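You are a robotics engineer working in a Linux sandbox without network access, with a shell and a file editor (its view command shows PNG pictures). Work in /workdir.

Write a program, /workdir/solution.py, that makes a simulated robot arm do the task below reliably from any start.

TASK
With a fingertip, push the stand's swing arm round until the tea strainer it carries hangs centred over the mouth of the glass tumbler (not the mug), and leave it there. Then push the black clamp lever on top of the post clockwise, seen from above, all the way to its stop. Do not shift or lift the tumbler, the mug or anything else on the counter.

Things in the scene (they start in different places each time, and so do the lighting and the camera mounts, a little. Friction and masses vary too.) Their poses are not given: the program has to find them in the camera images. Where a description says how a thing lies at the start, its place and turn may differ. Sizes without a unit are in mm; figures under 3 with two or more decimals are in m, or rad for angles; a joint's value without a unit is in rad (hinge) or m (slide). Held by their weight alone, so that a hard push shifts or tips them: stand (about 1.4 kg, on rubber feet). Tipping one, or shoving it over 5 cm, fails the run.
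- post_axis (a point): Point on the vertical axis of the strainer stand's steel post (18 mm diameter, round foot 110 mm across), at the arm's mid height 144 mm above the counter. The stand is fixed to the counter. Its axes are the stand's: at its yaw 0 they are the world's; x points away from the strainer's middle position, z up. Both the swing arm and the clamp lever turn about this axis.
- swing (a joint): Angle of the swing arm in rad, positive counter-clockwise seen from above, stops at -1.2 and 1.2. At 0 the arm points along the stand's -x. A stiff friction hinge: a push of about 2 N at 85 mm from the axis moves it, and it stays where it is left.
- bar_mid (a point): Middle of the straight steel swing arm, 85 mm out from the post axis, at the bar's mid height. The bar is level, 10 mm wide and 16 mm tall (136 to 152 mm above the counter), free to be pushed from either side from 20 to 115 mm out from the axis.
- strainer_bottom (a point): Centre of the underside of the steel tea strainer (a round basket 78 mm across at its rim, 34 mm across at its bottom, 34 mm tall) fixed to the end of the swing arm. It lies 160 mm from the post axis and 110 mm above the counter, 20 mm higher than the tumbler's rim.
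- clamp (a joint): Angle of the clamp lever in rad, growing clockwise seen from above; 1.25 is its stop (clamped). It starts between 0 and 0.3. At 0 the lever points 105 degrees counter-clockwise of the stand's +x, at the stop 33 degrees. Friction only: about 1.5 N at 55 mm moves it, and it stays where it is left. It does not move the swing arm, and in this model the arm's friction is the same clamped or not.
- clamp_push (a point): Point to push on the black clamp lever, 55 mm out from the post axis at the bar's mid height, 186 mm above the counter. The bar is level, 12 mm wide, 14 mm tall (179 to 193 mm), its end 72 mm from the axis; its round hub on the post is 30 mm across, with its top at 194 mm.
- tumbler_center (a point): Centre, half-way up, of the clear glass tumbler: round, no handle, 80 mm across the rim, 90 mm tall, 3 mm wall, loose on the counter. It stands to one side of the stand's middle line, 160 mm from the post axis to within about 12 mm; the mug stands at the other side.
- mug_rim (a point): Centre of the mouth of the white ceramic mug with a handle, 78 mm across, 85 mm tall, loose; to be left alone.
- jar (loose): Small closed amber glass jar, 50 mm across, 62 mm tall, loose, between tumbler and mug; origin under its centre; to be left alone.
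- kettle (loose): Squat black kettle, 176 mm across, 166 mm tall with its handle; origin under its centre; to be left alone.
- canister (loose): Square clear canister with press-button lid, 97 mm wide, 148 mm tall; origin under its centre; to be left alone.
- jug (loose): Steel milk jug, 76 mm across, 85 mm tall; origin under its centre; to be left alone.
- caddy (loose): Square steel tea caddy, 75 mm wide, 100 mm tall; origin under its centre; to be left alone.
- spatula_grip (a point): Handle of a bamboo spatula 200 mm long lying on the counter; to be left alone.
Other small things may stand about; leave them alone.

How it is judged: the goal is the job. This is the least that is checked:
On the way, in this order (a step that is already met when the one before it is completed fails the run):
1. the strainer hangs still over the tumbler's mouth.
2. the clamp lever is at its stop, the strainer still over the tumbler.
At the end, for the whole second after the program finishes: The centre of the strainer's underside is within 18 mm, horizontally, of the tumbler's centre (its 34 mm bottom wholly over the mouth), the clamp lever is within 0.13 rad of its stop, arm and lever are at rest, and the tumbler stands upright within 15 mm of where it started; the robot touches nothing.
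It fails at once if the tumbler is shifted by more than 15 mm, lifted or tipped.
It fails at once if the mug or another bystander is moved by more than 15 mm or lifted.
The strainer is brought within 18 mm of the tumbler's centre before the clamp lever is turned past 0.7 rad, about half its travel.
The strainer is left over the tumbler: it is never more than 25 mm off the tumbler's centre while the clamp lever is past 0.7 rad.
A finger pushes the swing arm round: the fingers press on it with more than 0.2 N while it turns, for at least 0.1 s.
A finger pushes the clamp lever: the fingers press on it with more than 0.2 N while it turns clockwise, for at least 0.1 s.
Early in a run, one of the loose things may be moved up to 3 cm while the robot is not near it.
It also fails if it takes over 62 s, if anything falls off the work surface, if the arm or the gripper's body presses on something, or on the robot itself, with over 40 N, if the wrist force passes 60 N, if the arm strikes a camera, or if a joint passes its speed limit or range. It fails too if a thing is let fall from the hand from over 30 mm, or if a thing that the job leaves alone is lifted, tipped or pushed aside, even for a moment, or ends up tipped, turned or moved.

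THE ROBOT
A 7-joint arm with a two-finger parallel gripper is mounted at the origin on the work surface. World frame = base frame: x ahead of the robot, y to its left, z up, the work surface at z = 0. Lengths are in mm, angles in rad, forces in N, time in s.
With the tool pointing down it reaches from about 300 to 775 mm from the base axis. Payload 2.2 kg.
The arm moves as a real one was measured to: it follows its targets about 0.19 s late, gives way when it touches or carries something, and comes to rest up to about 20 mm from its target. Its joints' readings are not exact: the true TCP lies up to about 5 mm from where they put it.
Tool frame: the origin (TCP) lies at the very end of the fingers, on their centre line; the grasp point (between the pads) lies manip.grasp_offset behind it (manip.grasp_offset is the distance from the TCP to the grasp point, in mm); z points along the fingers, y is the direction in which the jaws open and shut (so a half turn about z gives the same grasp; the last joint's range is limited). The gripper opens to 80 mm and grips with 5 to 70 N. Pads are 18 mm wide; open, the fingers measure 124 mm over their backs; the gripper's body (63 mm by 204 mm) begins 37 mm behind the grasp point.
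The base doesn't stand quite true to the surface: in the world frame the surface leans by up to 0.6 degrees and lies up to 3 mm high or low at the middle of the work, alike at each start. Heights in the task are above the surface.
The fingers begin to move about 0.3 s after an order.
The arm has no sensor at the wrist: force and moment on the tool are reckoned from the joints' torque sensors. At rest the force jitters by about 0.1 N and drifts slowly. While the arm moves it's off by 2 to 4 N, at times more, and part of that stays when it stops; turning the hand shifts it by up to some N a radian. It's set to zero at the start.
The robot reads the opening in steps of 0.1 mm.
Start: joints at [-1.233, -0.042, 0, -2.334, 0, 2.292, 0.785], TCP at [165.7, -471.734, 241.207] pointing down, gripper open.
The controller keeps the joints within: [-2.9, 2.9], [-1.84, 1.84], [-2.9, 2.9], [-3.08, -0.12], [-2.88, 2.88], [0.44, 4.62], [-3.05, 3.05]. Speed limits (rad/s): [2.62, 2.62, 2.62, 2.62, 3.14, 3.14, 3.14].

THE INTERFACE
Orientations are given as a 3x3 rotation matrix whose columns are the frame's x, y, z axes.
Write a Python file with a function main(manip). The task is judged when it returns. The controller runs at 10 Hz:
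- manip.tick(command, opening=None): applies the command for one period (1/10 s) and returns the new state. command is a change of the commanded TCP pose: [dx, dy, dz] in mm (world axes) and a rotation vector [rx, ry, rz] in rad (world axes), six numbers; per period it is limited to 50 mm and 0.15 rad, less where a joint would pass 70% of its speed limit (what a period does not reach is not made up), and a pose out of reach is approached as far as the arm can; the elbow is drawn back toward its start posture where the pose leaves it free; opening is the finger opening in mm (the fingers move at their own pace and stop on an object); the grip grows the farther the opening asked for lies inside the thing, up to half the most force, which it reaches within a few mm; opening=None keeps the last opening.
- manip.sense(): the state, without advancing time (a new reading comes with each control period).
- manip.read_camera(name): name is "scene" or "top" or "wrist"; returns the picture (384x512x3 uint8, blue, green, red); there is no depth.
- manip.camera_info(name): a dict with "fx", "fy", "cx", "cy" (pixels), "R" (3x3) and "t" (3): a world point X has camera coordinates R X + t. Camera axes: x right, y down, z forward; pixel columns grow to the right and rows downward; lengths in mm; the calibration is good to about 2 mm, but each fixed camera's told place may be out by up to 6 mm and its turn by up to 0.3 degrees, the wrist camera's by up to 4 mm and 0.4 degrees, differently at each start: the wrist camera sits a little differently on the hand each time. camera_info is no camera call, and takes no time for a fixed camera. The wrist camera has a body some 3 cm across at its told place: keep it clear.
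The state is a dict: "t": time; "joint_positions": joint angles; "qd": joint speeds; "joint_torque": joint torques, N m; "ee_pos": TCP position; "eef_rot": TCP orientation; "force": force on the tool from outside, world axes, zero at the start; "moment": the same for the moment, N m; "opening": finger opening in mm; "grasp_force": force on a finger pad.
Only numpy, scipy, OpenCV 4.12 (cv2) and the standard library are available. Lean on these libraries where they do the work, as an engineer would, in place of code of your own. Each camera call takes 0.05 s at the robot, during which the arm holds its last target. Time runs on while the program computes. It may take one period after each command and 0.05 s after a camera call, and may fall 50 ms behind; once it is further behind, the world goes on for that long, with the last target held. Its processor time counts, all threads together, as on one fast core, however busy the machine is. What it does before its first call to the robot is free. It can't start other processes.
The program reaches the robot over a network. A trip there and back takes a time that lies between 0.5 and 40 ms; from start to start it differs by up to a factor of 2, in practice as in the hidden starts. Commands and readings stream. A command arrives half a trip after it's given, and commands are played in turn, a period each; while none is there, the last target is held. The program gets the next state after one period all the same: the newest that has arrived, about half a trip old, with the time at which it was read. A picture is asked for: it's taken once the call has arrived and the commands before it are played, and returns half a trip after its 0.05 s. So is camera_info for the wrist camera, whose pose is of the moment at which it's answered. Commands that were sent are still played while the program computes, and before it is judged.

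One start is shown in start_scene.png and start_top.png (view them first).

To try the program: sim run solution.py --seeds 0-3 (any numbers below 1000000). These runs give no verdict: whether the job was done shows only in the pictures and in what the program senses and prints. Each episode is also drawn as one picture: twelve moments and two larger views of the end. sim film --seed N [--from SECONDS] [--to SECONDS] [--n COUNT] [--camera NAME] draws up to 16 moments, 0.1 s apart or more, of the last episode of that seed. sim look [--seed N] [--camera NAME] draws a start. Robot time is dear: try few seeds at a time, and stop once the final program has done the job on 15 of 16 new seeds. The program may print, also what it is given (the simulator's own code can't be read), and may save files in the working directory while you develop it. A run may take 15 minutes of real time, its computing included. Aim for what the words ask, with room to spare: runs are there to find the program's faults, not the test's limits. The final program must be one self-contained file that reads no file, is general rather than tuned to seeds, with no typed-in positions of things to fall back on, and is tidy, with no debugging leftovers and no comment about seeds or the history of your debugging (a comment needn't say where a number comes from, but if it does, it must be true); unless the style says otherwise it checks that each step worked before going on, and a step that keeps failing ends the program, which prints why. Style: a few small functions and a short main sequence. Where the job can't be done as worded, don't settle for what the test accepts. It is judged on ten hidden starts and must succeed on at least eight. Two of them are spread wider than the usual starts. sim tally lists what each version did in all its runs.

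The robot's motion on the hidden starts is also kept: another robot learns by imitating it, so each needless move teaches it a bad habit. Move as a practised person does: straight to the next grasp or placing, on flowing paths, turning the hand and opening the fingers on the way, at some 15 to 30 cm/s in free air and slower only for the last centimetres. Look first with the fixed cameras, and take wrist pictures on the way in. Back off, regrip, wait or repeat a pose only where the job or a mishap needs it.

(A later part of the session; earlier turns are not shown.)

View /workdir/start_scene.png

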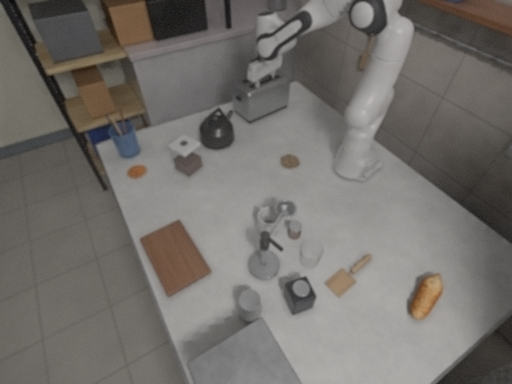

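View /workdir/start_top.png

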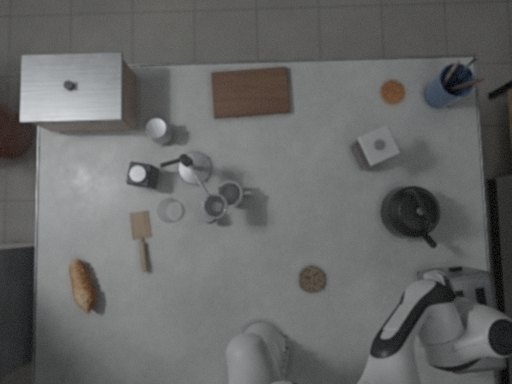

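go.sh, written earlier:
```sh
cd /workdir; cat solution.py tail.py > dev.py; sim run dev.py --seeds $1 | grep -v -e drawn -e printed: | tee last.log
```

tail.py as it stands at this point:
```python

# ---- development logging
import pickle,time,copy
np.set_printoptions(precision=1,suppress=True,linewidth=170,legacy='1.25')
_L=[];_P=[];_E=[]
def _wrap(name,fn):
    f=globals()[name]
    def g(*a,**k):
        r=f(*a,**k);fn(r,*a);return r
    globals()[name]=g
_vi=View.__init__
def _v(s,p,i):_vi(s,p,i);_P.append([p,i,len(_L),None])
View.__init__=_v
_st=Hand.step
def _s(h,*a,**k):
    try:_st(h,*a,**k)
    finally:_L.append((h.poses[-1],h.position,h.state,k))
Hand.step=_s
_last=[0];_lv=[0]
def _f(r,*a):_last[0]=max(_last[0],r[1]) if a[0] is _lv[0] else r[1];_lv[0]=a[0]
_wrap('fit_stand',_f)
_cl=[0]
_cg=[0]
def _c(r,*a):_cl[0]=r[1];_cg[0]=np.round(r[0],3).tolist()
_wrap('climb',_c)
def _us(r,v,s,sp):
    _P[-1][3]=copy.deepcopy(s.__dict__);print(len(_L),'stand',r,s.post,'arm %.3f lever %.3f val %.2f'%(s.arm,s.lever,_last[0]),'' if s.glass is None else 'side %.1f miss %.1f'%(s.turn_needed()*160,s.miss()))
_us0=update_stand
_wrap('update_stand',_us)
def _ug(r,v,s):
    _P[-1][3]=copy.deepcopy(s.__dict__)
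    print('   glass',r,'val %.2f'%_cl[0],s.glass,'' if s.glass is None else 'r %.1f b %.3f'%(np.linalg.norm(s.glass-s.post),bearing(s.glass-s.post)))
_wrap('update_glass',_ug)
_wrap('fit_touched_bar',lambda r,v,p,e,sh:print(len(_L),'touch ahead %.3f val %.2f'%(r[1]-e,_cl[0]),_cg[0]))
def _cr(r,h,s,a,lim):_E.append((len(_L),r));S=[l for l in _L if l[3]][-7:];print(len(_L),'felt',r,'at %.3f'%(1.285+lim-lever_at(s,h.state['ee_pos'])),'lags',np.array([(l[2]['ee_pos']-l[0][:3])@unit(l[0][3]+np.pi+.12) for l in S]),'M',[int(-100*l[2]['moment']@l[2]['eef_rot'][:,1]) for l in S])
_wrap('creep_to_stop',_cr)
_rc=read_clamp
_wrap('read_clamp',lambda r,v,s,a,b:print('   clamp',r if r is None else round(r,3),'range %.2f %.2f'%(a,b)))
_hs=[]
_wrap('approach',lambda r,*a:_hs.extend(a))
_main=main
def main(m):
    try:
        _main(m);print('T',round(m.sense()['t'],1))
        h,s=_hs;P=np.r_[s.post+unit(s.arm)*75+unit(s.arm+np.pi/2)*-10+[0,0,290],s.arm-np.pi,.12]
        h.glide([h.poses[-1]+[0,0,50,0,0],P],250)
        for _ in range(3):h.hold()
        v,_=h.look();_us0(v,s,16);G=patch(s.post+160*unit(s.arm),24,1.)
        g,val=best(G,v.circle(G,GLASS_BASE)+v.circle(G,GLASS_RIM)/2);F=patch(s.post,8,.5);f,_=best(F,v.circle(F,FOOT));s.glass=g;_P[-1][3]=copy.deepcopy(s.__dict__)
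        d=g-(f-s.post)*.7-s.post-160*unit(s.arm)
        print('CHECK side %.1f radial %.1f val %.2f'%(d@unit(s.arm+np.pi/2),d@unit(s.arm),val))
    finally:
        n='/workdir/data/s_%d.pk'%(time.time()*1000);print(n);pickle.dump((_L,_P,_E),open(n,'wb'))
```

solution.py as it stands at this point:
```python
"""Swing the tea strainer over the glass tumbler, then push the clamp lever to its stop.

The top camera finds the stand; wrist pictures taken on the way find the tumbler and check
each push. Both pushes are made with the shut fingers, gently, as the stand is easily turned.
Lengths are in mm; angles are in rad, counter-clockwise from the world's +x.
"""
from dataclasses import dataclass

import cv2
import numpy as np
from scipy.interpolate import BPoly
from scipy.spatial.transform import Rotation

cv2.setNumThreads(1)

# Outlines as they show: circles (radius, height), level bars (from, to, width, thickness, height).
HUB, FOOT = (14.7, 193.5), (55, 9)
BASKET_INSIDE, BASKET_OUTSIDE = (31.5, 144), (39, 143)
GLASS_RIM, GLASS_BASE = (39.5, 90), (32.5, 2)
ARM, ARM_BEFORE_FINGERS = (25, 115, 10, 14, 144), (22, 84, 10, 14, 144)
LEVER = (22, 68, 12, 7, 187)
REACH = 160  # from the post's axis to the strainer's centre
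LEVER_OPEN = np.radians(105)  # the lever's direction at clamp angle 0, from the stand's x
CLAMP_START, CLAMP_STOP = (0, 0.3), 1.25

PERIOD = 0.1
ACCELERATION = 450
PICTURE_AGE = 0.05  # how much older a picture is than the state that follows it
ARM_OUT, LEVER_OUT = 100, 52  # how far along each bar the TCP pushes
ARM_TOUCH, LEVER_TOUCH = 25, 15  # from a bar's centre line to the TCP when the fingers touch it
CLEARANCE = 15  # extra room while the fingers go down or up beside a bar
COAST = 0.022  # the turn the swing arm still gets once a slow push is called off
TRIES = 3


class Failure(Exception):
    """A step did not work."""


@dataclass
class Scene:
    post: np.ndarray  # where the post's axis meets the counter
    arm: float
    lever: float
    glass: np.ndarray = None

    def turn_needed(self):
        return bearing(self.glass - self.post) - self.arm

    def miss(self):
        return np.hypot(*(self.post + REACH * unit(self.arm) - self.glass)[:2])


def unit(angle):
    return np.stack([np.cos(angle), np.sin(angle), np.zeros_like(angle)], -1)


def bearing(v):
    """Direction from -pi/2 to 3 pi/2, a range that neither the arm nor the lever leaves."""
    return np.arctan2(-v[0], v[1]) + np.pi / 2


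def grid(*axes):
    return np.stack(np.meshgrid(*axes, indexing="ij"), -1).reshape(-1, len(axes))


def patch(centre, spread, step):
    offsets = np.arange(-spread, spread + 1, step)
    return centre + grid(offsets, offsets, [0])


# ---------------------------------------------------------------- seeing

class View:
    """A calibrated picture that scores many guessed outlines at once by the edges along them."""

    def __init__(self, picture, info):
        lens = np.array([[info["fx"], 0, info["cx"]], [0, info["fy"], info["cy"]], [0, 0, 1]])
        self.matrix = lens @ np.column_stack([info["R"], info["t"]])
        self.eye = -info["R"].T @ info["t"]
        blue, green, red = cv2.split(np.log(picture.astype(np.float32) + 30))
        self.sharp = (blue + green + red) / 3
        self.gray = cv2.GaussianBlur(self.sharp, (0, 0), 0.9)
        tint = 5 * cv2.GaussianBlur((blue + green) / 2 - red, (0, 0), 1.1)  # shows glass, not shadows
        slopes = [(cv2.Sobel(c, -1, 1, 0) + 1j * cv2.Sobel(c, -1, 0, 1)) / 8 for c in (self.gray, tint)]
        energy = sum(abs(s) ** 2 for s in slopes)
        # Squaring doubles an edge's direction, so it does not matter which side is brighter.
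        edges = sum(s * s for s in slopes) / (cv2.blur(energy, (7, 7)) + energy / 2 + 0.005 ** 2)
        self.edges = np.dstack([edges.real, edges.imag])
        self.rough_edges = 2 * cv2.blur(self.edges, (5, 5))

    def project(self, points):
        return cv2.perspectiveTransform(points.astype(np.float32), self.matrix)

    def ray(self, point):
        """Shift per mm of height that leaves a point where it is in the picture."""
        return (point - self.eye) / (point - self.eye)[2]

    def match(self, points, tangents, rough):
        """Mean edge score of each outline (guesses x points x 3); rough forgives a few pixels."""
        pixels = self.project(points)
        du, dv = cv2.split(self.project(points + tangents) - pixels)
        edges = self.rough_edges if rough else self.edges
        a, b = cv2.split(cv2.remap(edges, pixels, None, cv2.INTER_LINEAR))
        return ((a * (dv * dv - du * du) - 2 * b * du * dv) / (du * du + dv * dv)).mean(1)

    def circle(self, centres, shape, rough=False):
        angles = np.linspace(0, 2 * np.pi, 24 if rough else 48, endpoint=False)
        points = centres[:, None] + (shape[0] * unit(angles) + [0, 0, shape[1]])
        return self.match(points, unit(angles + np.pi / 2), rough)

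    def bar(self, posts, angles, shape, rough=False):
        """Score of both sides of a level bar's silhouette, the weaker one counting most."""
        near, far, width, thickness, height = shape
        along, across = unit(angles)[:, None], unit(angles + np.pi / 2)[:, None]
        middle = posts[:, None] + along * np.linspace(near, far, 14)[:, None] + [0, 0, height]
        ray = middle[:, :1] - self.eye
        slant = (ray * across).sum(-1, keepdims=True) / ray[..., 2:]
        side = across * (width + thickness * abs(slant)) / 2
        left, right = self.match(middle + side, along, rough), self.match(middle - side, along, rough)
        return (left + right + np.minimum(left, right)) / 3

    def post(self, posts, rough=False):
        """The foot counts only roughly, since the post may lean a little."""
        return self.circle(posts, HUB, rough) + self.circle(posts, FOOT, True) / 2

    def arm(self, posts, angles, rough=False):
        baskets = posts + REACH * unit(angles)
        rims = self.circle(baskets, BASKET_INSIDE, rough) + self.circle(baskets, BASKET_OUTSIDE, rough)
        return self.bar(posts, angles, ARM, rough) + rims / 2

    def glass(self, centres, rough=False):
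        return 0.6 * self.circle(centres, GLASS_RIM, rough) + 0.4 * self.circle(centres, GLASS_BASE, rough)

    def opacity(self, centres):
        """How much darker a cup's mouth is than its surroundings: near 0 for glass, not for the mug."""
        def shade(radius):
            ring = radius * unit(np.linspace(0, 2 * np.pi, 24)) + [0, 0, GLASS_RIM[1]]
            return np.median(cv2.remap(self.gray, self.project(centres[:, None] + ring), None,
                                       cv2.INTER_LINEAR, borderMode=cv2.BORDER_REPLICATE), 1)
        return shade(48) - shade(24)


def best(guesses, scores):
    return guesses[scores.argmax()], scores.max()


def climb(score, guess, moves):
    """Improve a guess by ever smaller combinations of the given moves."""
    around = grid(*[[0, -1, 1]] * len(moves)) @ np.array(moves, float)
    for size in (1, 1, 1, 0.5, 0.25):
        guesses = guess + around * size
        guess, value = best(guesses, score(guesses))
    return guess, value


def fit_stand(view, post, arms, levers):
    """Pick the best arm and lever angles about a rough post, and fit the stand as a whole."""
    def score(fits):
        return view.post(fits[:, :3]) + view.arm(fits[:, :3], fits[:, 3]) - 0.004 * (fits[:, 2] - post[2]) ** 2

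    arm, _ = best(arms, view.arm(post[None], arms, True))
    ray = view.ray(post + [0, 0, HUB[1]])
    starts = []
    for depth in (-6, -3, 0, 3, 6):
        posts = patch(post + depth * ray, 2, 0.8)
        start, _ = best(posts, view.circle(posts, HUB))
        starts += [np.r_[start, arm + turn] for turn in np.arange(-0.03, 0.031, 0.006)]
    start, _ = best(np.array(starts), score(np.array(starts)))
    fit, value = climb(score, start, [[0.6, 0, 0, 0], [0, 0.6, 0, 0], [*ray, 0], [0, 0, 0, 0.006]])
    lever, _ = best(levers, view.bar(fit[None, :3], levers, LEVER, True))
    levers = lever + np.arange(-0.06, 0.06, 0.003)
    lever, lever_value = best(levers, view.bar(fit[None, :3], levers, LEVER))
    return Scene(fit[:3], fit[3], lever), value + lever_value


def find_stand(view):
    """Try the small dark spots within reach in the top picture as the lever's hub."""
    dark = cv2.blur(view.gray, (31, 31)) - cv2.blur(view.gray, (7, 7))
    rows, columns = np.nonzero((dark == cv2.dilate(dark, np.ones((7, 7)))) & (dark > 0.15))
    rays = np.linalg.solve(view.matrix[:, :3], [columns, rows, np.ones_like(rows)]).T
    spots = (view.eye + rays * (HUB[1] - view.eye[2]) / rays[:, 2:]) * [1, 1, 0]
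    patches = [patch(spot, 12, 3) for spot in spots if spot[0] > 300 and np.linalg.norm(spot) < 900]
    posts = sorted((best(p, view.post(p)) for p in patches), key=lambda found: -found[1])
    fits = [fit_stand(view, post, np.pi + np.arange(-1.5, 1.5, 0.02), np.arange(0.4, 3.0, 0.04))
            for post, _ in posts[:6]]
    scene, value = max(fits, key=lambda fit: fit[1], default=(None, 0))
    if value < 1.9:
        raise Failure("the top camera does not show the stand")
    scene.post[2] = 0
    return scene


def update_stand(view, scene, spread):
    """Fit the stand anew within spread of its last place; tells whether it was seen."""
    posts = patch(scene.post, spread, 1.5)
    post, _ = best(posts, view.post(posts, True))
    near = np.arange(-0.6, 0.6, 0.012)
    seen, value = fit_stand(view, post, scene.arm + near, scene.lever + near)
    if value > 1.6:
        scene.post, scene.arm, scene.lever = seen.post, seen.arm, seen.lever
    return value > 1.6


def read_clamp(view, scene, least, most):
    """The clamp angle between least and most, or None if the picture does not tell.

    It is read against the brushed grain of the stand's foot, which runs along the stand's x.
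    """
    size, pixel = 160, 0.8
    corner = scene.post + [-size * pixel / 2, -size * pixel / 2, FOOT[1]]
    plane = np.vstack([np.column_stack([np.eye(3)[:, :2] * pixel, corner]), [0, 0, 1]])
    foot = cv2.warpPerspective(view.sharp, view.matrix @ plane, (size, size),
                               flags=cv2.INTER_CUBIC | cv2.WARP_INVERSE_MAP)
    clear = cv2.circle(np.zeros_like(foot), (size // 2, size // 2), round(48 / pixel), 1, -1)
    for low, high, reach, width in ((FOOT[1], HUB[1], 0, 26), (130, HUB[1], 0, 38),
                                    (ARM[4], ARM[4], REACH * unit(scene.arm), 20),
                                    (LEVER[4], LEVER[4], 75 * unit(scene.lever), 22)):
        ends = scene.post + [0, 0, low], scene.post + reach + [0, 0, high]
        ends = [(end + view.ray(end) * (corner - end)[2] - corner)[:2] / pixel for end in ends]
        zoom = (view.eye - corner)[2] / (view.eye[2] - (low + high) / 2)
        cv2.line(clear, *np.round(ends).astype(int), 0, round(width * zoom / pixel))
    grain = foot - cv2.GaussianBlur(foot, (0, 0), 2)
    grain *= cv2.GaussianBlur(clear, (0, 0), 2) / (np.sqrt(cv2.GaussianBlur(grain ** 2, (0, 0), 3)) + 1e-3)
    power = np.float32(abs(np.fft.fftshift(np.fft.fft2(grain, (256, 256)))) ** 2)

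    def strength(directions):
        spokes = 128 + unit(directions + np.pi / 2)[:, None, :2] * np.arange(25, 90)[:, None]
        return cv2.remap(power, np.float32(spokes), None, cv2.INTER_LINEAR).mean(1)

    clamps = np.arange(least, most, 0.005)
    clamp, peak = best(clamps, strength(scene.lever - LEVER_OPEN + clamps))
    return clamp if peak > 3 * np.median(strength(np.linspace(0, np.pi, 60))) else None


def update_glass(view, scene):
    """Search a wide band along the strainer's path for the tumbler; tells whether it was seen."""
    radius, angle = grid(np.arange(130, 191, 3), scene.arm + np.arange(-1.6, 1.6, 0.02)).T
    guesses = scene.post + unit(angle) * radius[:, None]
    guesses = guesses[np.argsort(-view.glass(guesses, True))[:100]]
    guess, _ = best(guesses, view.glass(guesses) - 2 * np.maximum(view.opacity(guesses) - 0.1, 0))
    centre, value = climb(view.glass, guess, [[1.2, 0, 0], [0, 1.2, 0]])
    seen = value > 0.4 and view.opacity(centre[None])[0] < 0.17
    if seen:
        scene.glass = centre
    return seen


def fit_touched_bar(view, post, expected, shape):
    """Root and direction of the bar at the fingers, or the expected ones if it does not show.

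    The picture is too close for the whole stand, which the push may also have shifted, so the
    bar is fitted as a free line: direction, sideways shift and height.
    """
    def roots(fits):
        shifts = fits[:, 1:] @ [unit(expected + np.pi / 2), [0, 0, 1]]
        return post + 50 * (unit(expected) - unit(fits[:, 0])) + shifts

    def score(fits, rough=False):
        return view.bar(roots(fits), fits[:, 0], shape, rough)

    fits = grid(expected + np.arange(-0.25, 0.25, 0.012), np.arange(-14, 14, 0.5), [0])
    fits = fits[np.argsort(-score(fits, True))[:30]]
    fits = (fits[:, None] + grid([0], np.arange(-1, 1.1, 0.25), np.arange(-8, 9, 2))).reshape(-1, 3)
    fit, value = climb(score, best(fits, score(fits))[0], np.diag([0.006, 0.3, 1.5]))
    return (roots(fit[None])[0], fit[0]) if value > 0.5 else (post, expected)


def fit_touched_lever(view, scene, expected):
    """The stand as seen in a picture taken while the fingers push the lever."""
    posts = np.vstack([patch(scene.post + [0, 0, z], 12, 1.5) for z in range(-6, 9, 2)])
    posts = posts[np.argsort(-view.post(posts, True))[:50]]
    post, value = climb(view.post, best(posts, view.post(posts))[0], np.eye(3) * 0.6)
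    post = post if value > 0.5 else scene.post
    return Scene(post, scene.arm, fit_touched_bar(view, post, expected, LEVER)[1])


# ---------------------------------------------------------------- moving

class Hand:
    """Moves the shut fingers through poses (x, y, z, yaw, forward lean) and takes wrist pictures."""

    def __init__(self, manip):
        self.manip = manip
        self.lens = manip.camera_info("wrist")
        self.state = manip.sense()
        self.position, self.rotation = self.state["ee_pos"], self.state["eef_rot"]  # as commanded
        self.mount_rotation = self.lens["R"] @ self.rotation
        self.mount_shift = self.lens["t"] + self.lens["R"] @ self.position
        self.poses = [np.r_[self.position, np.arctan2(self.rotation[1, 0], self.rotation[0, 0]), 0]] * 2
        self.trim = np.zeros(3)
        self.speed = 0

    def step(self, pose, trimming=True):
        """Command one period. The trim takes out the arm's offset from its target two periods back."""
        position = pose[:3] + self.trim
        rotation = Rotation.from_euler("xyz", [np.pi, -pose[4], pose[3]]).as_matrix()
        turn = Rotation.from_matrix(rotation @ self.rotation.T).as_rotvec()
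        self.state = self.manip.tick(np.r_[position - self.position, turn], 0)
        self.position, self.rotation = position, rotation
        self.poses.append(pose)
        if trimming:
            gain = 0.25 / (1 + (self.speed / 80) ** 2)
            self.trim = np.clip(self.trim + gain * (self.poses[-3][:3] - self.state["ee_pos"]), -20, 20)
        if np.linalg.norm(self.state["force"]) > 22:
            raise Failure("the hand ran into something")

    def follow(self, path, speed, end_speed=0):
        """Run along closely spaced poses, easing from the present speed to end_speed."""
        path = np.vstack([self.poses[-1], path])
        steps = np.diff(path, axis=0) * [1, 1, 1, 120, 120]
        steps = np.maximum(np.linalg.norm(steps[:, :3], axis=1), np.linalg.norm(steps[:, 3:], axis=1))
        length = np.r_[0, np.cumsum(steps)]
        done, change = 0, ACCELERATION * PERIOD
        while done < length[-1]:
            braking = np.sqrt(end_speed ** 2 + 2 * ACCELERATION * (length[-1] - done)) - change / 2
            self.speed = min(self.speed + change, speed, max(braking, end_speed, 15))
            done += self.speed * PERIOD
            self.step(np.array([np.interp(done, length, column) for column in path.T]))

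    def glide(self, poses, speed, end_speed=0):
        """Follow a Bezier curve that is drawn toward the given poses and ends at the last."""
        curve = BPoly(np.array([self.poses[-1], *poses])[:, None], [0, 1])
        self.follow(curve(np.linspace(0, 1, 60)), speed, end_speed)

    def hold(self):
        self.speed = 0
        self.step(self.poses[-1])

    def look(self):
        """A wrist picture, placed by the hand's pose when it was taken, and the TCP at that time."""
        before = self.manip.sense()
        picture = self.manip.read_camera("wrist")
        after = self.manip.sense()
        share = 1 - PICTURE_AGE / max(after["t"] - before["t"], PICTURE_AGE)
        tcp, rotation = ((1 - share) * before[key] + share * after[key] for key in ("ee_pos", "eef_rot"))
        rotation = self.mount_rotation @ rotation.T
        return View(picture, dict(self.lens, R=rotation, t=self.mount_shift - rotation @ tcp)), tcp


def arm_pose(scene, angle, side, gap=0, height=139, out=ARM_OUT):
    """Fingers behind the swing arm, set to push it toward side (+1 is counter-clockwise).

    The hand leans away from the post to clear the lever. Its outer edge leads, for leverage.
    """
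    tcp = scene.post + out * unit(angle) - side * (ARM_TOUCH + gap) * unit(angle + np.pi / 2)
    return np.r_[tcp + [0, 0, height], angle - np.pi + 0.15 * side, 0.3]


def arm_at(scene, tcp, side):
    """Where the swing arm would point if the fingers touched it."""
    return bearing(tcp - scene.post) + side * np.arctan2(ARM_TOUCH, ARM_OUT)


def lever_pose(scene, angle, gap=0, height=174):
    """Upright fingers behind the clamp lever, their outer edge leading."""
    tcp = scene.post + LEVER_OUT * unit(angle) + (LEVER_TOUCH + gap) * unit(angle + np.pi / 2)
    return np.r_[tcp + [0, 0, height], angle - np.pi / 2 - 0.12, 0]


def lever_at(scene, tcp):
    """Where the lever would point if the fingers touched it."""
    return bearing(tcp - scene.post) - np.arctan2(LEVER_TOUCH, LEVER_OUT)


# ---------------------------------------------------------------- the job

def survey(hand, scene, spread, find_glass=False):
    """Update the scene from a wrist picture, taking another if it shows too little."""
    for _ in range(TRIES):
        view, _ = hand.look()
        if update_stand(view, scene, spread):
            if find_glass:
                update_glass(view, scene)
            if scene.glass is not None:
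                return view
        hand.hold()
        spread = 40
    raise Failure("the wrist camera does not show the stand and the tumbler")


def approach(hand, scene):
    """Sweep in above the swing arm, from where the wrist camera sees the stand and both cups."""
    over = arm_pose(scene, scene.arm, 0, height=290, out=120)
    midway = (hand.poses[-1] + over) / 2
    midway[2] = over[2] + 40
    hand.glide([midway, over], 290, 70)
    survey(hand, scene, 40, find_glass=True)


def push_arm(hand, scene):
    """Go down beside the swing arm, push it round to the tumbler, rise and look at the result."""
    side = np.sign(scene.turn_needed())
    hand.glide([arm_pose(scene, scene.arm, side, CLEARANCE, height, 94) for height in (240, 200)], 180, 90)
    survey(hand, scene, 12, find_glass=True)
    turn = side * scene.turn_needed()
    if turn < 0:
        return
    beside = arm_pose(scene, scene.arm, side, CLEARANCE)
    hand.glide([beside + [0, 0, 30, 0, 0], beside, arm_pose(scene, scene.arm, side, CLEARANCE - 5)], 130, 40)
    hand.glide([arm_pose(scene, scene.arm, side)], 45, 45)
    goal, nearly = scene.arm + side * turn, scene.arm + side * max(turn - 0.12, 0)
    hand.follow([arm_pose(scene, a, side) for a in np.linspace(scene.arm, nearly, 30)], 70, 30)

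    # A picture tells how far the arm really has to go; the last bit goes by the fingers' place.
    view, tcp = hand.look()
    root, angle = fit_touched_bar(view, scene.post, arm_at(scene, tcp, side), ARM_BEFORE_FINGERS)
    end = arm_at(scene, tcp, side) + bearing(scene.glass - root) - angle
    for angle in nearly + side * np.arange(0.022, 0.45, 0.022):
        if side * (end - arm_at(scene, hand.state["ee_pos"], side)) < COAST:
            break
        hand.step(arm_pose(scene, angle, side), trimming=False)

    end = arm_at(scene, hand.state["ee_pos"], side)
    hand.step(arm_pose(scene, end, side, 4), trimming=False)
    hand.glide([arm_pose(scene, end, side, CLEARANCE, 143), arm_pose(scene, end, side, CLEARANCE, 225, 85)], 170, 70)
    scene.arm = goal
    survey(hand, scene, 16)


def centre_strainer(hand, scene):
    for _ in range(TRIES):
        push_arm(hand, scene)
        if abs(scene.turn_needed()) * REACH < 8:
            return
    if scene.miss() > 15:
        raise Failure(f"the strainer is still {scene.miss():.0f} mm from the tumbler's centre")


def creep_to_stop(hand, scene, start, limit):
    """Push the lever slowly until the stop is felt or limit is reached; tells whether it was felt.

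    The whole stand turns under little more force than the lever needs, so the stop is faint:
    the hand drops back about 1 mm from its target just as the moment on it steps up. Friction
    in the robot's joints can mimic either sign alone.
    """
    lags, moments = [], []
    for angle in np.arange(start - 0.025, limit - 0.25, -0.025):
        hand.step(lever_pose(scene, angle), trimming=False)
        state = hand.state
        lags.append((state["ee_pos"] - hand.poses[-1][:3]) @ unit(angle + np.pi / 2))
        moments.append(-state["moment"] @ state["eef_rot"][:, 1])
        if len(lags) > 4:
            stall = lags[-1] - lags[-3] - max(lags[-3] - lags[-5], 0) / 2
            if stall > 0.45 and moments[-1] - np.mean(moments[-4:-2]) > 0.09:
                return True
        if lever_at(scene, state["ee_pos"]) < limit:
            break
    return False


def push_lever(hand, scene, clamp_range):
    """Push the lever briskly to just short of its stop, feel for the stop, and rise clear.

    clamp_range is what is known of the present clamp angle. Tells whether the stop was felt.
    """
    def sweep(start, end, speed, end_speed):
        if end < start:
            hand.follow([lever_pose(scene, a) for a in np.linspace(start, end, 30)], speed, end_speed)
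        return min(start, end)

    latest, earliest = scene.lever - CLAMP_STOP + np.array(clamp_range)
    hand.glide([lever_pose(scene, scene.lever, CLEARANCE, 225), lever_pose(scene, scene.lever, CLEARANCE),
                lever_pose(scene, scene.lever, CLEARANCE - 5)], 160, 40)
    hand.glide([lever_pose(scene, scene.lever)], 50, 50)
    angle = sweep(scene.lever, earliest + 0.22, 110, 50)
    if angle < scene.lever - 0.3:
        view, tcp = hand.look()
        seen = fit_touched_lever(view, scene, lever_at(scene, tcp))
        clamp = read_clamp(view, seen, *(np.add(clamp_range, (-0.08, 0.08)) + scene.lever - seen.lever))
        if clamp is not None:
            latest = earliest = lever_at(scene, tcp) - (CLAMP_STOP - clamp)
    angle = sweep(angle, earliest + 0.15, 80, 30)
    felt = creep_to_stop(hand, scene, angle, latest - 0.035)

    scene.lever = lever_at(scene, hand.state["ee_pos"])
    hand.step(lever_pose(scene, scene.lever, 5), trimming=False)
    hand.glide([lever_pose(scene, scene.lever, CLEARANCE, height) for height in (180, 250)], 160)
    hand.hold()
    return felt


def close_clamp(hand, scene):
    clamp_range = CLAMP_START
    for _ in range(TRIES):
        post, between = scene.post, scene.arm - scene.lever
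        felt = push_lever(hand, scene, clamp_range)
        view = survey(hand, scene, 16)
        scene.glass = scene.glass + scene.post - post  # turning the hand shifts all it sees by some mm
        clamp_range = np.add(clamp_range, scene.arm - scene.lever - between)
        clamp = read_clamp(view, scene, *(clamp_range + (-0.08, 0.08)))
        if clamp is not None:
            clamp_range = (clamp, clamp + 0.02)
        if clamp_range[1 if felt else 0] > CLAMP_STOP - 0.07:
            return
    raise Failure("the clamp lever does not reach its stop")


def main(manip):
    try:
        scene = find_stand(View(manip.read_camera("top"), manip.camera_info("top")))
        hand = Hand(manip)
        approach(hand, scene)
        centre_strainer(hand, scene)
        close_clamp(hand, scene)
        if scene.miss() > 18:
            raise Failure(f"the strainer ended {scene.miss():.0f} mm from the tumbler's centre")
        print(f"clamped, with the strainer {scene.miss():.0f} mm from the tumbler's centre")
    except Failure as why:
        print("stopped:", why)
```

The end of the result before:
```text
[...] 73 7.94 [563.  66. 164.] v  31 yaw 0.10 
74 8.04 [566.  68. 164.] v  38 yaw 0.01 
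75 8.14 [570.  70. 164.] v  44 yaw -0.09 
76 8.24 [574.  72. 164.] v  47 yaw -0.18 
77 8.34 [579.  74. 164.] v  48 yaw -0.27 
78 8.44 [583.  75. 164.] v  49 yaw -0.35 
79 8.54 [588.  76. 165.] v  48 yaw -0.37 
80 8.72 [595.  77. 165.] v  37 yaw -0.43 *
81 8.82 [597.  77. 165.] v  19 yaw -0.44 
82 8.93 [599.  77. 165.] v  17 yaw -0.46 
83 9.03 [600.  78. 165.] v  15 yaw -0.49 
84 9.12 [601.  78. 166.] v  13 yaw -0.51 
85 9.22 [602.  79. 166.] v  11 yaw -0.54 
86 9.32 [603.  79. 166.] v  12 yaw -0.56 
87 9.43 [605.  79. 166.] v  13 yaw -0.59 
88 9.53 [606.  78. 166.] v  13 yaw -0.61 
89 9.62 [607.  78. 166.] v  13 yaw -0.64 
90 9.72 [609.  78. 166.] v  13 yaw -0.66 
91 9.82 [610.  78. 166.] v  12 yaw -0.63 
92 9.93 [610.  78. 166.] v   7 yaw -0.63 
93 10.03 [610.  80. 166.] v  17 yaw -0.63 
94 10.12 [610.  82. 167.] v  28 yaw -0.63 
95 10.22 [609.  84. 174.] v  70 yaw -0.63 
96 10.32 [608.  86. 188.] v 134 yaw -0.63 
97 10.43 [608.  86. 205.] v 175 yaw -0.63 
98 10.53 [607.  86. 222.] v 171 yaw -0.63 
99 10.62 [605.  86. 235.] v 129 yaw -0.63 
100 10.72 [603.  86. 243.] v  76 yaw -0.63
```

```bash
cd /workdir; python3 - <<'E'
s=open('solution.py').read()
def rep(a,b):
    global s
    assert s.count(a)==1,a
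    s=s.replace(a,b)
rep('''    """Direction from -pi/2 to 3 pi/2, a range that neither the arm nor the lever leaves."""
    return np.arctan2(-v[0], v[1]) + np.pi / 2''','''    """Direction from -1 to 2 pi - 1, a range that neither the arm nor the lever leaves."""
    return (np.arctan2(v[1], v[0]) + 1) % (2 * np.pi) - 1''')
rep("[1, 1, 1, 120, 120]","[1, 1, 1, MM_PER_RAD, MM_PER_RAD]")
rep("ACCELERATION = 450\n","ACCELERATION = 450\nMM_PER_RAD = 150  # a turn of the hand is paced like a move of this length\n")
rep("earliest + 0.22, 110, 50)","earliest + 0.22, 135, 60)");rep("earliest + 0.15, 80, 30)","earliest + 0.13, 100, 38)")
rep("latest - 0.035)","earliest + 0.03, latest - 0.07)")
rep("def creep_to_stop(hand, scene, start, limit):","def creep_to_stop(hand, scene, start, earliest, limit):")
rep("""        if len(lags) > 4:
""","""        lever = lever_at(scene, state["ee_pos"])
        if len(lags) > 4 and lever < earliest:
""")
rep("moments[-1] - np.mean(moments[-4:-2]) > 0.09","moments[-1] - min(moments[-3:]) > 0.1")
rep("""        if lever_at(scene, state["ee_pos"]) < limit:""","        if lever < limit:")
rep("""    return np.r_[tcp + [0, 0, height], angle - np.pi / 2 - 0.12, 0]""","""    yaw = max(angle - np.pi / 2 - 0.12, bearing(tcp) - 2.05)  # within the last joint's range
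    return np.r_[tcp + [0, 0, height], yaw, 0]""")
rep('''    """Search a wide band along the strainer's path for the tumbler; tells whether it was seen."""
    radius, angle = grid(np.arange(130, 191, 3), scene.arm + np.arange(-1.6, 1.6, 0.02)).T
    guesses = scene.post + unit(angle) * radius[:, None]
''','''    """Look for the tumbler along the strainer's path or, once it is known, about its last place."""
    if scene.glass is None:
        radius, angle = grid(np.arange(130, 191, 3), scene.arm + np.arange(-1.6, 1.6, 0.02)).T
        guesses = scene.post + unit(angle) * radius[:, None]
    else:
        guesses = patch(np.r_[scene.glass[:2], scene.post[2]], 36, 2)
''')
rep('''    seen = value > 0.4 and view.opacity(centre[None])[0] < 0.17
    if seen:
        scene.glass = centre
    return seen
''','''    if value > 0.38 and view.opacity(centre[None])[0] < 0.17:
        scene.glass = centre
''')
a=s.index("def push_arm(");b=s.index("def centre_strainer(")
s=s[:a]+'''def creep_to_glass(hand, scene, side, angle):
    """Finish the swing slowly: a picture tells the turn that is left, the fingers' place the rest."""
    for _ in range(TRIES + 1):
        view, tcp = hand.look()
        root, arm = fit_touched_bar(view, scene.post, arm_at(scene, tcp, side), ARM_BEFORE_FINGERS)
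        end = arm_at(scene, tcp, side) + bearing(scene.glass - root) - arm
        while side * (end - arm_at(scene, hand.state["ee_pos"], side)) > COAST and side * (angle - end) < 0.25:
            angle += side * 0.022
            hand.step(arm_pose(scene, angle, side), trimming=False)
        if side * (arm - scene.arm) > 0.04:  # the arm had moved, so the fingers were touching it
            return


def push_arm(hand, scene):
    """Go down beside the swing arm, push it round to the tumbler, rise and look at the result."""
    side = np.sign(scene.turn_needed())
    hand.glide([arm_pose(scene, scene.arm, side, CLEARANCE, height, 94) for height in (240, 200)], 180, 90)
    survey(hand, scene, 12, find_glass=True)
    turn = side * scene.turn_needed()
    if turn < 0:
        return
    beside = arm_pose(scene, scene.arm, side, CLEARANCE)
    hand.glide([beside + [0, 0, 30, 0, 0], beside, arm_pose(scene, scene.arm, side, CLEARANCE - 5)], 130, 40)
    nearly = scene.arm + side * (turn - 0.12)
    if turn > 0.12:
        hand.glide([arm_pose(scene, scene.arm, side)], 45, 45)
        hand.follow([arm_pose(scene, a, side) for a in np.linspace(scene.arm, nearly, 30)], 90, 40)
    else:
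        hand.glide([arm_pose(scene, nearly, side)], 30)
    creep_to_glass(hand, scene, side, nearly)

    scene.arm = arm_at(scene, hand.state["ee_pos"], side)
    hand.step(arm_pose(scene, scene.arm, side, 4), trimming=False)
    hand.glide([arm_pose(scene, scene.arm, side, CLEARANCE, 143),
                arm_pose(scene, scene.arm, side, CLEARANCE, 225, 85)], 170, 70)
    survey(hand, scene, 16)


'''+s[b:]
open('solution.py','w').write(s)
t=open('tail.py').read()
t=t.replace("def _cr(r,h,s,a,lim)","def _cr(r,h,s,a,e,lim)").replace("1.285+lim","1.32+lim")
open('tail.py','w').write(t)
E
cat > fault.py <<'E'

_n=[0];_cg0=creep_to_glass
def creep_to_glass(h,s,side,a):
    g=s.glass
    if _n[0]==0:s.glass=g+unit(bearing(g-s.post)+np.pi/2)*OFF*side
    _n[0]+=1;_cg0(h,s,side,a);s.glass=g
E
(cat solution.py tail.py fault.py; echo "OFF=13
read_clamp=lambda *a:None") > dev2.py; sim run dev2.py --seeds 4,6 | grep -v -e drawn -e printed:
(cat solution.py tail.py fault.py; echo "OFF=-13
_c0=creep_to_stop;_k=[0]
def creep_to_stop(h,s,a,e,l):
    _k[0]+=1
    return True if _k[0]==1 else _c0(h,s,a,e,l)") > dev2.py; sim run dev2.py --seeds 9,10 | grep -v -e drawn -e printed:
```

```text
seed 4: ran (20.2 s, 0.12 s of it while the program computed)
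  peaks (forces smoothed over 0.04 s; joint_speed as a share of its limit): {'wrist_N': 3.43, 'joint_speed': 0.51}
    24 stand True [615.1 -99.2  -4.8] arm 2.807 lever 1.171 val 3.36 
       glass None val 0.67 [ 460.2 -119.1   -4.8] r 156.1 b 3.270
    32 stand True [616.2 -98.3  -6.5] arm 2.806 lever 1.183 val 3.01 side 75.0 miss 73.8
       glass None val 0.54 [ 460.8 -117.4   -6.5] r 156.6 b 3.264
    47 touch ahead 0.071 val 1.07 [3.066, 3.475, -2.375]
    63 stand True [615.9 -98.5  -7.8] arm 3.346 lever 1.183 val 2.89 side -13.3 miss 13.6
    70 stand True [613.3 -98.5  -6.8] arm 3.344 lever 1.180 val 2.74 side -12.6 miss 13.9
       glass None val 0.14 [ 460.8 -117.4   -6.5] r 153.6 b 3.265
    79 touch ahead -0.068 val 0.95 [3.344, -8.075, -2.0]
    83 touch ahead -0.023 val 0.93 [3.349, -6.35, -3.25]
    84 touch ahead 0.010 val 0.92 [3.344, -4.925, -4.0]
    88 touch ahead 0.006 val 0.88 [3.311, -4.825, -2.0]
    97 stand True [612.9 -97.4  -7.2] arm 3.264 lever 1.183 val 2.84 side 1.5 miss 6.7
    120 touch ahead -0.019 val 0.95 [0.568, 0.5, 0.0]
    148 felt False at 1.345 lags [6.2 7.2 7.6 7.7 7.8 7.9 8. ] M [75, 76, 81, 91, 85, 90, 96]
    158 stand True [ 612.1 -105.2   -9.5] arm 3.148 lever -0.114 val 2.49 side 11.9 miss 14.2
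    stopped: the strainer ended 21 mm from the tumbler's centre
    T 16.8
    CHECK side 14.3 radial -0.5 val 0.56
    /workdir/data/s_1799220831399.pk
seed 6: ran (18.6 s, 0.07 s of it while the program computed)
  peaks (forces smoothed over 0.04 s; joint_speed as a share of its limit): {'wrist_N': 2.93, 'joint_speed': 0.54}
    25 stand True [625.3 -52.7   1.5] arm 2.908 lever 1.504 val 3.74 
       glass None val 0.81 [515.6  58.6   1.5] r 156.4 b 2.349
    32 stand True [624.2 -51.1  -0.2] arm 2.906 lever 1.510 val 3.13 side -88.8 miss 86.3
       glass None val 0.71 [513.9  60.6  -0.2] r 157.0 b 2.350
    49 touch ahead 0.058 val 0.94 [2.588, -1.1, -3.25]
    70 stand True [625.  -50.2  -1.2] arm 2.275 lever 1.513 val 3.01 side 13.2 miss 13.4
    77 stand True [624.6 -53.3  -1. ] arm 2.272 lever 1.510 val 2.87 side 11.1 miss 11.1
       glass None val 0.15 [513.9  60.6  -0.2] r 158.9 b 2.342
    87 touch ahead 0.109 val 1.01 [2.275, 6.75, -2.0]
    91 touch ahead 0.068 val 1.10 [2.277, 4.35, -2.0]
    94 touch ahead 0.026 val 1.02 [2.28, 1.975, -0.75]
    96 touch ahead 0.029 val 0.97 [2.324, 2.25, -2.0]
    105 stand True [624.2 -53.3  -0.8] arm 2.354 lever 1.522 val 3.03 side -2.3 miss 2.6
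    125 touch ahead -0.014 val 0.70 [0.94, -0.75, 0.0]
    138 felt True at 0.986 lags [3.5 3.8 4.  4.2 4.5 4.8 6.2] M [45, 45, 51, 49, 58, 77, 74]
    148 stand True [621.2 -56.3  -4.8] arm 2.333 lever 0.518 val 3.33 side -3.1 miss 3.3
    clamped, with the strainer 2 mm from the tumbler's centre
    T 15.9
    CHECK side 2.4 radial -0.9 val 0.60
    /workdir/data/s_1799220831079.pk
2 run
seed 9: ran (21.07 s, 0.08 s of it while the program computed)
  peaks (forces smoothed over 0.04 s; joint_speed as a share of its limit): {'wrist_N': 3.32, 'joint_speed': 0.51}
    20 stand True [ 562.4 -202.3   -2. ] arm 2.939 lever 1.404 val 3.55 
       glass None val 0.78 [486.  -59.2  -2. ] r 162.2 b 2.061
    28 stand True [ 562.1 -198.3   -3. ] arm 2.949 lever 1.416 val 2.73 side -140.4 miss 135.3
       glass None val 0.54 [484.6 -55.8  -3. ] r 162.2 b 2.069
    50 touch ahead 0.059 val 1.09 [2.357, -0.925, -2.0]
    65 stand True [ 562.2 -197.1   -3.8] arm 2.161 lever 1.389 val 3.10 side -14.1 miss 14.2
    68 stand True [ 561.2 -197.3   -2.8] arm 2.158 lever 1.386 val 3.11 side -14.6 miss 14.7
       glass None val 0.25 [484.6 -55.8  -3. ] r 160.9 b 2.067
    77 touch ahead -0.074 val 1.06 [2.169, -8.325, -2.375]
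    80 touch ahead -0.011 val 1.11 [2.163, -4.425, -4.0]
    83 touch ahead 0.046 val 1.10 [2.161, -1.5, -4.0]
    87 touch ahead 0.042 val 1.10 [2.09, -1.5, -4.0]
    96 stand True [ 561.5 -197.4   -1.8] arm 2.033 lever 1.386 val 3.02 side 5.7 miss 5.8
    119 touch ahead -0.038 val 0.80 [0.77, -2.65, 2.0]
       clamp 0.711 range 0.54 1.00
    134 stand True [ 555.7 -202.1   -8. ] arm 2.021 lever 0.423 val 3.12 side 0.3 miss 2.7
       clamp 1.051 range 0.87 1.33
    163 felt False at 1.336 lags [7.7 8.3 8.8 8.9 9.1 9.3 9.5] M [44, 45, 46, 45, 41, 41, 46]
    173 stand True [ 559.9 -202.8   -7.5] arm 1.874 lever 0.087 val 3.10 side 34.4 miss 34.9
       clamp 1.235 range 1.16 1.34
    stopped: the strainer ended 31 mm from the tumbler's centre
    T 18.5
    CHECK side 25.6 radial 6.9 val 0.35
    /workdir/data/s_1799220867319.pk
seed 10: ran (19.83 s, 0.06 s of it while the program computed)
  peaks (forces smoothed over 0.04 s; joint_speed as a share of its limit): {'wrist_N': 2.69, 'joint_speed': 0.61}
    24 stand True [651.8 -69.7  -4.2] arm 3.131 lever 1.616 val 3.57 
       glass None val 0.65 [ 517.6 -143.3   -4.2] r 153.0 b 3.643
    32 stand True [652.5 -70.4  -6.5] arm 3.128 lever 1.628 val 3.06 side 81.5 miss 79.2
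       glass None val 0.57 [ 517.  -143.3   -6.5] r 153.9 b 3.635
    48 touch ahead 0.005 val 0.91 [3.462, 0.25, 0.0]
    57 stand True [651.7 -72.2  -7.8] arm 3.540 lever 1.634 val 3.09 side 13.9 miss 15.6
    60 stand True [650.  -72.   -8.2] arm 3.543 lever 1.625 val 2.87 side 14.4 miss 16.7
       glass None val 0.22 [ 517.  -143.3   -6.5] r 150.8 b 3.634
    69 touch ahead 0.058 val 0.95 [3.535, 3.575, -0.375]
    75 touch ahead 0.017 val 0.91 [3.588, 1.925, -1.625]
    85 stand True [651.1 -72.7  -8.5] arm 3.657 lever 1.631 val 2.93 side -5.0 miss 9.8
    106 touch ahead -0.041 val 0.93 [0.992, -3.15, 2.0]
       clamp 0.674 range 0.56 1.02
    122 stand True [651.  -72.8  -7.8] arm 3.654 lever 0.588 val 2.74 side -4.6 miss 9.7
       clamp 1.08 range 0.96 1.42
    144 felt True at 1.225 lags [5.5 6.1 6.3 6.3 6.2 6.5 7.6] M [-12, -10, -16, -17, -16, 1, 7]
    154 stand True [652.6 -72.8  -7.5] arm 3.632 lever 0.410 val 2.72 side -1.6 miss 7.2
       clamp 1.231 range 1.16 1.34
    clamped, with the strainer 9 mm from the tumbler's centre
    T 16.4
    CHECK side -0.5 radial -4.3 val 0.38
    /workdir/data/s_1799220855505.pk
2 run
```

```bash
cd /workdir; python3 - <<'E'
s=open('solution.py').read()
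def rep(a,b):
    global s
    assert s.count(a)==1,a
    s=s.replace(a,b)
rep("""            latest = earliest = lever_at(scene, tcp) - (CLAMP_STOP - clamp)
""","""            rest = Rotation.from_euler("z", clamp - CLAMP_STOP)
            latest = earliest = lever_at(scene, seen.post + rest.apply(tcp - seen.post))
""")
rep("earliest + 0.03, latest - 0.07)","earliest + 0.05, latest - 0.045)")
rep("earliest + 0.13, 100, 38)","earliest + 0.15, 100, 38)")
a=s.index("def close_clamp(")
s=s[:a]+'''def close_clamp(hand, scene):
    """Push the lever to its stop and check in a picture that it is there."""
    clamp_range = np.array(CLAMP_START)
    for _ in range(TRIES):
        seen, between = replace(scene), scene.arm - scene.lever
        felt = push_lever(hand, scene, clamp_range)
        seen.lever = scene.lever
        view = survey(hand, seen, 16)
        scene.arm = seen.arm
        if abs(seen.lever - scene.lever) > 0.2:  # the fingers lost the lever
            scene.post, scene.lever = seen.post, seen.lever
        clamp_range = clamp_range + seen.arm - seen.lever - between
        clamp = read_clamp(view, seen, *(clamp_range + (-0.08, 0.08)))
        if clamp is not None:
            clamp_range = np.full(2, clamp + 0.015)  # it reads a little low from this slant
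        if clamp_range[1 if felt else 0] > CLAMP_STOP - 0.06:
            return
    raise Failure("the clamp lever does not reach its stop")


def main(manip):
    try:
        scene = find_stand(View(manip.read_camera("top"), manip.camera_info("top")))
        hand = Hand(manip)
        approach(hand, scene)
        centre_strainer(hand, scene)
        close_clamp(hand, scene)
        if scene.miss() > 16 and abs(scene.turn_needed()) * REACH > 10:  # the stand got turned
            centre_strainer(hand, scene)
        print(f"clamped, with the strainer {scene.miss():.0f} mm from the tumbler's centre")
    except Failure as why:
        print("stopped:", why)
'''
rep("import dataclass","import dataclass, replace")
rep("scene.lever - CLAMP_STOP + np.array(clamp_range)","scene.lever - CLAMP_STOP + clamp_range")
rep("np.add(clamp_range, (-0.08, 0.08)) + scene.lever","clamp_range + (-0.08, 0.08) + scene.lever")
open('solution.py','w').write(s)
t=open('tail.py').read().replace("1.32+lim","1.295+lim")
open('tail.py','w').write(t)
E
(cat solution.py tail.py; echo "
_c0=creep_to_stop;_k=[0]
def creep_to_stop(h,s,a,e,l):
    _k[0]+=1
    return True if _k[0]==1 else _c0(h,s,a,e,l)") > dev2.py; sim run dev2.py --seeds 9,5 | grep -v -e drawn -e printed: -e glass; bash go.sh 30-35 | grep -v -e data/
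```

```text
seed 9: ran (17.6 s, 0.08 s of it while the program computed)
  peaks (forces smoothed over 0.04 s; joint_speed as a share of its limit): {'wrist_N': 3.32, 'joint_speed': 0.51}
    20 stand True [ 562.4 -202.3   -2. ] arm 2.939 lever 1.404 val 3.55 
    28 stand True [ 562.1 -198.3   -3. ] arm 2.949 lever 1.416 val 2.73 side -140.4 miss 135.3
    50 touch ahead 0.059 val 1.09 [2.357, -0.925, -2.0]
    69 stand True [ 561.2 -197.1   -2. ] arm 2.065 lever 1.383 val 3.03 side 0.5 miss 0.9
    93 touch ahead -0.022 val 0.77 [0.779, -2.15, 2.0]
       clamp 0.699 range 0.52 0.98
    109 stand True [ 555.7 -201.8   -7.8] arm 2.056 lever 0.364 val 3.15 side -5.0 miss 5.6
       clamp 1.11 range 0.93 1.39
    132 felt False at 1.297 lags [4.7 5.5 5.9 6.  5.9 5.8 5.9] M [18, 17, 16, 15, 9, 8, 40]
    142 stand True [ 556.2 -201.2   -7.8] arm 2.045 lever 0.228 val 3.04 side -2.6 miss 3.3
       clamp 1.23 range 1.22 1.38
    clamped, with the strainer 4 mm from the tumbler's centre
    T 14.9
    CHECK side 1.3 radial 5.0 val 0.38
    /workdir/data/s_1799220927250.pk
seed 5: ran (16.57 s, 0.05 s of it while the program computed)
  peaks (forces smoothed over 0.04 s; joint_speed as a share of its limit): {'wrist_N': 2.21, 'joint_speed': 0.6}
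    24 stand True [598.1  22.1  -3.8] arm 3.713 lever 2.044 val 3.19 
    31 stand True [599.3  24.4  -6.5] arm 3.725 lever 2.050 val 2.91 side 80.7 miss 80.3
    47 touch ahead 0.044 val 1.03 [4.056, 1.325, -4.0]
    60 stand True [596.9  26.3  -8.2] arm 4.282 lever 2.053 val 2.34 side -5.0 miss 5.3
    82 touch ahead -0.098 val 0.91 [1.367, -6.075, 2.0]
       clamp 0.901 range 0.61 1.07
    94 stand True [595.4  18.6  -9. ] arm 4.277 lever 1.170 val 2.41 side -6.3 miss 8.5
       clamp 1.118 range 0.80 1.26
    116 felt False at 1.299 lags [6.7 6.4 6.5 6.9 7.  7.  6.8] M [15, 32, 74, 64, 65, 41, 44]
    126 stand True [595.3  18.6  -8. ] arm 4.276 lever 1.041 val 2.35 side -6.1 miss 8.3
       clamp None range 1.31 1.47
    clamped, with the strainer 4 mm from the tumbler's centre
    T 13.3
    CHECK side -9.4 radial -1.5 val 0.37
    /workdir/data/s_1799220922065.pk
2 run
seed 30: ran (15.32 s, 0.13 s of it while the program computed)
  peaks (forces smoothed over 0.04 s; joint_speed as a share of its limit): {'wrist_N': 4.22, 'joint_speed': 0.51}
    24 stand True [600.1 -49.1  -4.8] arm 3.076 lever 1.445 val 3.40 
       glass None val 0.81 [508.9  84.3  -4.8] r 161.7 b 2.171
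    32 stand True [598.5 -47.   -6.8] arm 3.079 lever 1.451 val 2.69 side -145.5 miss 140.1
       glass None val 0.49 [506.9  86.3  -6.8] r 161.8 b 2.173
    55 touch ahead 0.049 val 0.97 [2.439, -3.375, -5.875]
    72 stand True [603.8 -47.2 -10. ] arm 2.187 lever 1.478 val 2.67 side 1.9 miss 5.3
    94 touch ahead -0.062 val 0.86 [0.837, -3.65, 2.0]
       clamp 0.751 range 0.56 1.02
    110 felt True at 1.250 lags [4.9 5.4 5.8 6.  6.1 6.4 7.7] M [13, 14, 14, 16, 16, 49, 53]
    120 stand True [594.  -49.6 -13.2] arm 2.148 lever 0.360 val 3.25 side -1.0 miss 1.8
       clamp 1.244 range 1.00 1.46
    clamped, with the strainer 10 mm from the tumbler's centre
    T 12.6
    CHECK side 2.4 radial 4.6 val 0.47
seed 31: ran (14.83 s, 0.08 s of it while the program computed)
  peaks (forces smoothed over 0.04 s; joint_speed as a share of its limit): {'wrist_N': 3.9, 'joint_speed': 0.66}
    22 stand True [ 590.1 -147.7   -1.2] arm 2.736 lever 1.527 val 3.21 
       glass None val 0.73 [ 446.6 -220.1   -1.2] r 160.8 b 3.609
    29 stand True [ 591.6 -145.3   -1.5] arm 2.734 lever 1.533 val 2.32 side 141.4 miss 138.2
       glass None val 0.56 [ 447.8 -216.6   -1.5] r 160.5 b 3.602
    51 touch ahead 0.040 val 0.95 [3.426, 0.75, -4.0]
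    65 stand True [ 588.7 -144.6   -5.5] arm 3.623 lever 1.734 val 2.63 side -1.4 miss 2.2
    86 touch ahead -0.149 val 0.88 [1.016, -3.775, -2.0]
       clamp 0.723 range 0.64 1.10
    100 felt True at 1.304 lags [2.4 2.3 2.2 2.2 2.2 2.1 2.6] M [15, 14, 15, 16, 19, 13, 27]
    110 stand True [ 580.6 -148.1   -5.8] arm 3.592 lever 0.472 val 2.53 side 4.2 miss 11.3
       clamp 1.24 range 1.15 1.61
    clamped, with the strainer 4 mm from the tumbler's centre
    T 11.6
    CHECK side 2.7 radial -0.4 val 0.42
seed 32: ran (15.11 s, 0.08 s of it while the program computed)
  peaks (forces smoothed over 0.04 s; joint_speed as a share of its limit): {'wrist_N': 3.21, 'joint_speed': 0.49}
    26 stand True [645.6 -50.   -0.8] arm 2.745 lever 1.614 val 2.96 
       glass None val 0.84 [549.6  84.1  -0.8] r 165.0 b 2.192
    34 stand True [643.3 -48.5  -1.5] arm 2.738 lever 1.626 val 2.33 side -88.2 miss 87.8
       glass None val 0.60 [547.6  84.7  -1.5] r 164.0 b 2.194
    51 touch ahead 0.038 val 1.15 [2.421, -1.275, -3.625]
    67 stand True [645.2 -50.1  -2.8] arm 2.164 lever 1.635 val 2.50 side 5.4 miss 8.5
    92 touch ahead -0.073 val 0.99 [0.986, -2.0, 0.0]
       clamp 0.649 range 0.57 1.03
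    109 felt True at 1.270 lags [3.9 4.1 4.4 4.7 5.1 5.3 6.6] M [31, 30, 31, 29, 16, 11, 48]
    119 stand True [639.5 -54.4  -6. ] arm 2.152 lever 0.405 val 3.43 side 0.5 miss 6.8
       clamp 1.233 range 1.14 1.60
    clamped, with the strainer 10 mm from the tumbler's centre
    T 12.5
    CHECK side 5.7 radial 5.5 val 0.46
seed 33: ran (16.16 s, 0.09 s of it while the program computed)
  peaks (forces smoothed over 0.04 s; joint_speed as a share of its limit): {'wrist_N': 2.8, 'joint_speed': 0.62}
    28 stand True [649.8  60.6  -2.2] arm 2.913 lever 1.712 val 3.13 
       glass None val 0.48 [534.5 -51.8  -2.2] r 161.1 b 3.915
    36 stand True [648.7  59.2  -5.2] arm 2.901 lever 1.724 val 2.68 side 161.9 miss 154.7
       glass None val 0.42 [532.5 -49.5  -5.2] r 159.2 b 3.894
    60 touch ahead 0.013 val 0.91 [3.696, -1.025, -2.375]
    76 stand True [649.4  62.1  -7.5] arm 3.929 lever 1.739 val 2.57 side -4.0 miss 4.3
    99 touch ahead -0.130 val 1.03 [1.023, -7.0, 2.0]
       clamp 0.861 range 0.64 1.10
    112 felt True at 1.297 lags [1.7 1.8 1.9 2.  2.  2.1 3.3] M [26, 26, 25, 27, 28, 44, 44]
    122 stand True [643.7  53.   -6. ] arm 3.918 lever 0.633 val 2.50 side -5.1 miss 10.0
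       clamp 1.235 range 1.02 1.48
    clamped, with the strainer 3 mm from the tumbler's centre
    T 12.8
    CHECK side -3.6 radial 0.7 val 0.38
seed 34: ran (14.1 s, 0.06 s of it while the program computed)
  peaks (forces smoothed over 0.04 s; joint_speed as a share of its limit): {'wrist_N': 2.54, 'joint_speed': 0.42}
    28 stand True [647.7 108.2  -2.2] arm 3.545 lever 2.048 val 3.35 
       glass None val 0.64 [495.7 124.3  -2.2] r 152.9 b 3.036
    36 stand True [645.6 111.2  -0.8] arm 3.547 lever 2.054 val 2.34 side -78.7 miss 76.2
       glass None val 0.49 [494.6 126.   -0.8] r 151.7 b 3.044
    52 touch ahead 0.026 val 0.90 [3.287, -5.025, -5.875]
    67 stand True [646.6 113.7  -1.5] arm 3.074 lever 2.054 val 2.67 side -2.0 miss 7.8
    87 touch ahead -0.002 val 0.91 [1.486, 0.75, 0.0]
       clamp 0.868 range 0.49 0.95
    99 felt True at 1.275 lags [2.2 2.4 2.6 2.8 3.1 3.3 4.1] M [19, 22, 23, 25, 25, 25, 49]
    109 stand True [647.7 107.5  -6.5] arm 3.053 lever 1.096 val 3.05 side -4.9 miss 7.5
       clamp 1.237 range 0.86 1.32
    clamped, with the strainer 8 mm from the tumbler's centre
    T 11.4
    CHECK side -19.2 radial 25.6 val 0.37
seed 35: ran (13.88 s, 0.13 s of it while the program computed)
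  peaks (forces smoothed over 0.04 s; joint_speed as a share of its limit): {'wrist_N': 2.32, 'joint_speed': 0.43}
    22 stand True [ 638.8 -107.1   -5.5] arm 3.433 lever 1.890 val 3.40 
       glass None val 0.88 [496.7 -50.5  -5.5] r 153.0 b 2.763
    30 stand True [ 638.5 -103.5   -7. ] arm 3.442 lever 1.899 val 2.87 side -105.2 miss 100.9
       glass None val 0.73 [495.8 -47.9  -7. ] r 153.2 b 2.770
    49 touch ahead 0.037 val 0.94 [2.998, -4.75, -4.0]
    64 stand True [ 639.6 -100.6   -5.8] arm 2.805 lever 1.899 val 2.79 side -2.3 miss 7.2
    85 touch ahead -0.019 val 0.92 [1.315, 1.175, 0.0]
       clamp 0.764 range 0.50 0.96
    96 felt True at 1.217 lags [3.  2.3 2.2 2.3 2.6 3.  3.4] M [54, 44, 44, 43, 43, 52, 57]
    106 stand True [ 635.3 -106.2  -11.5] arm 2.790 lever 0.851 val 3.32 side -7.0 miss 11.1
       clamp 1.218 range 0.95 1.41
    clamped, with the strainer 7 mm from the tumbler's centre
    T 11.2
    CHECK side -6.4 radial -5.7 val 0.61
6 run
```

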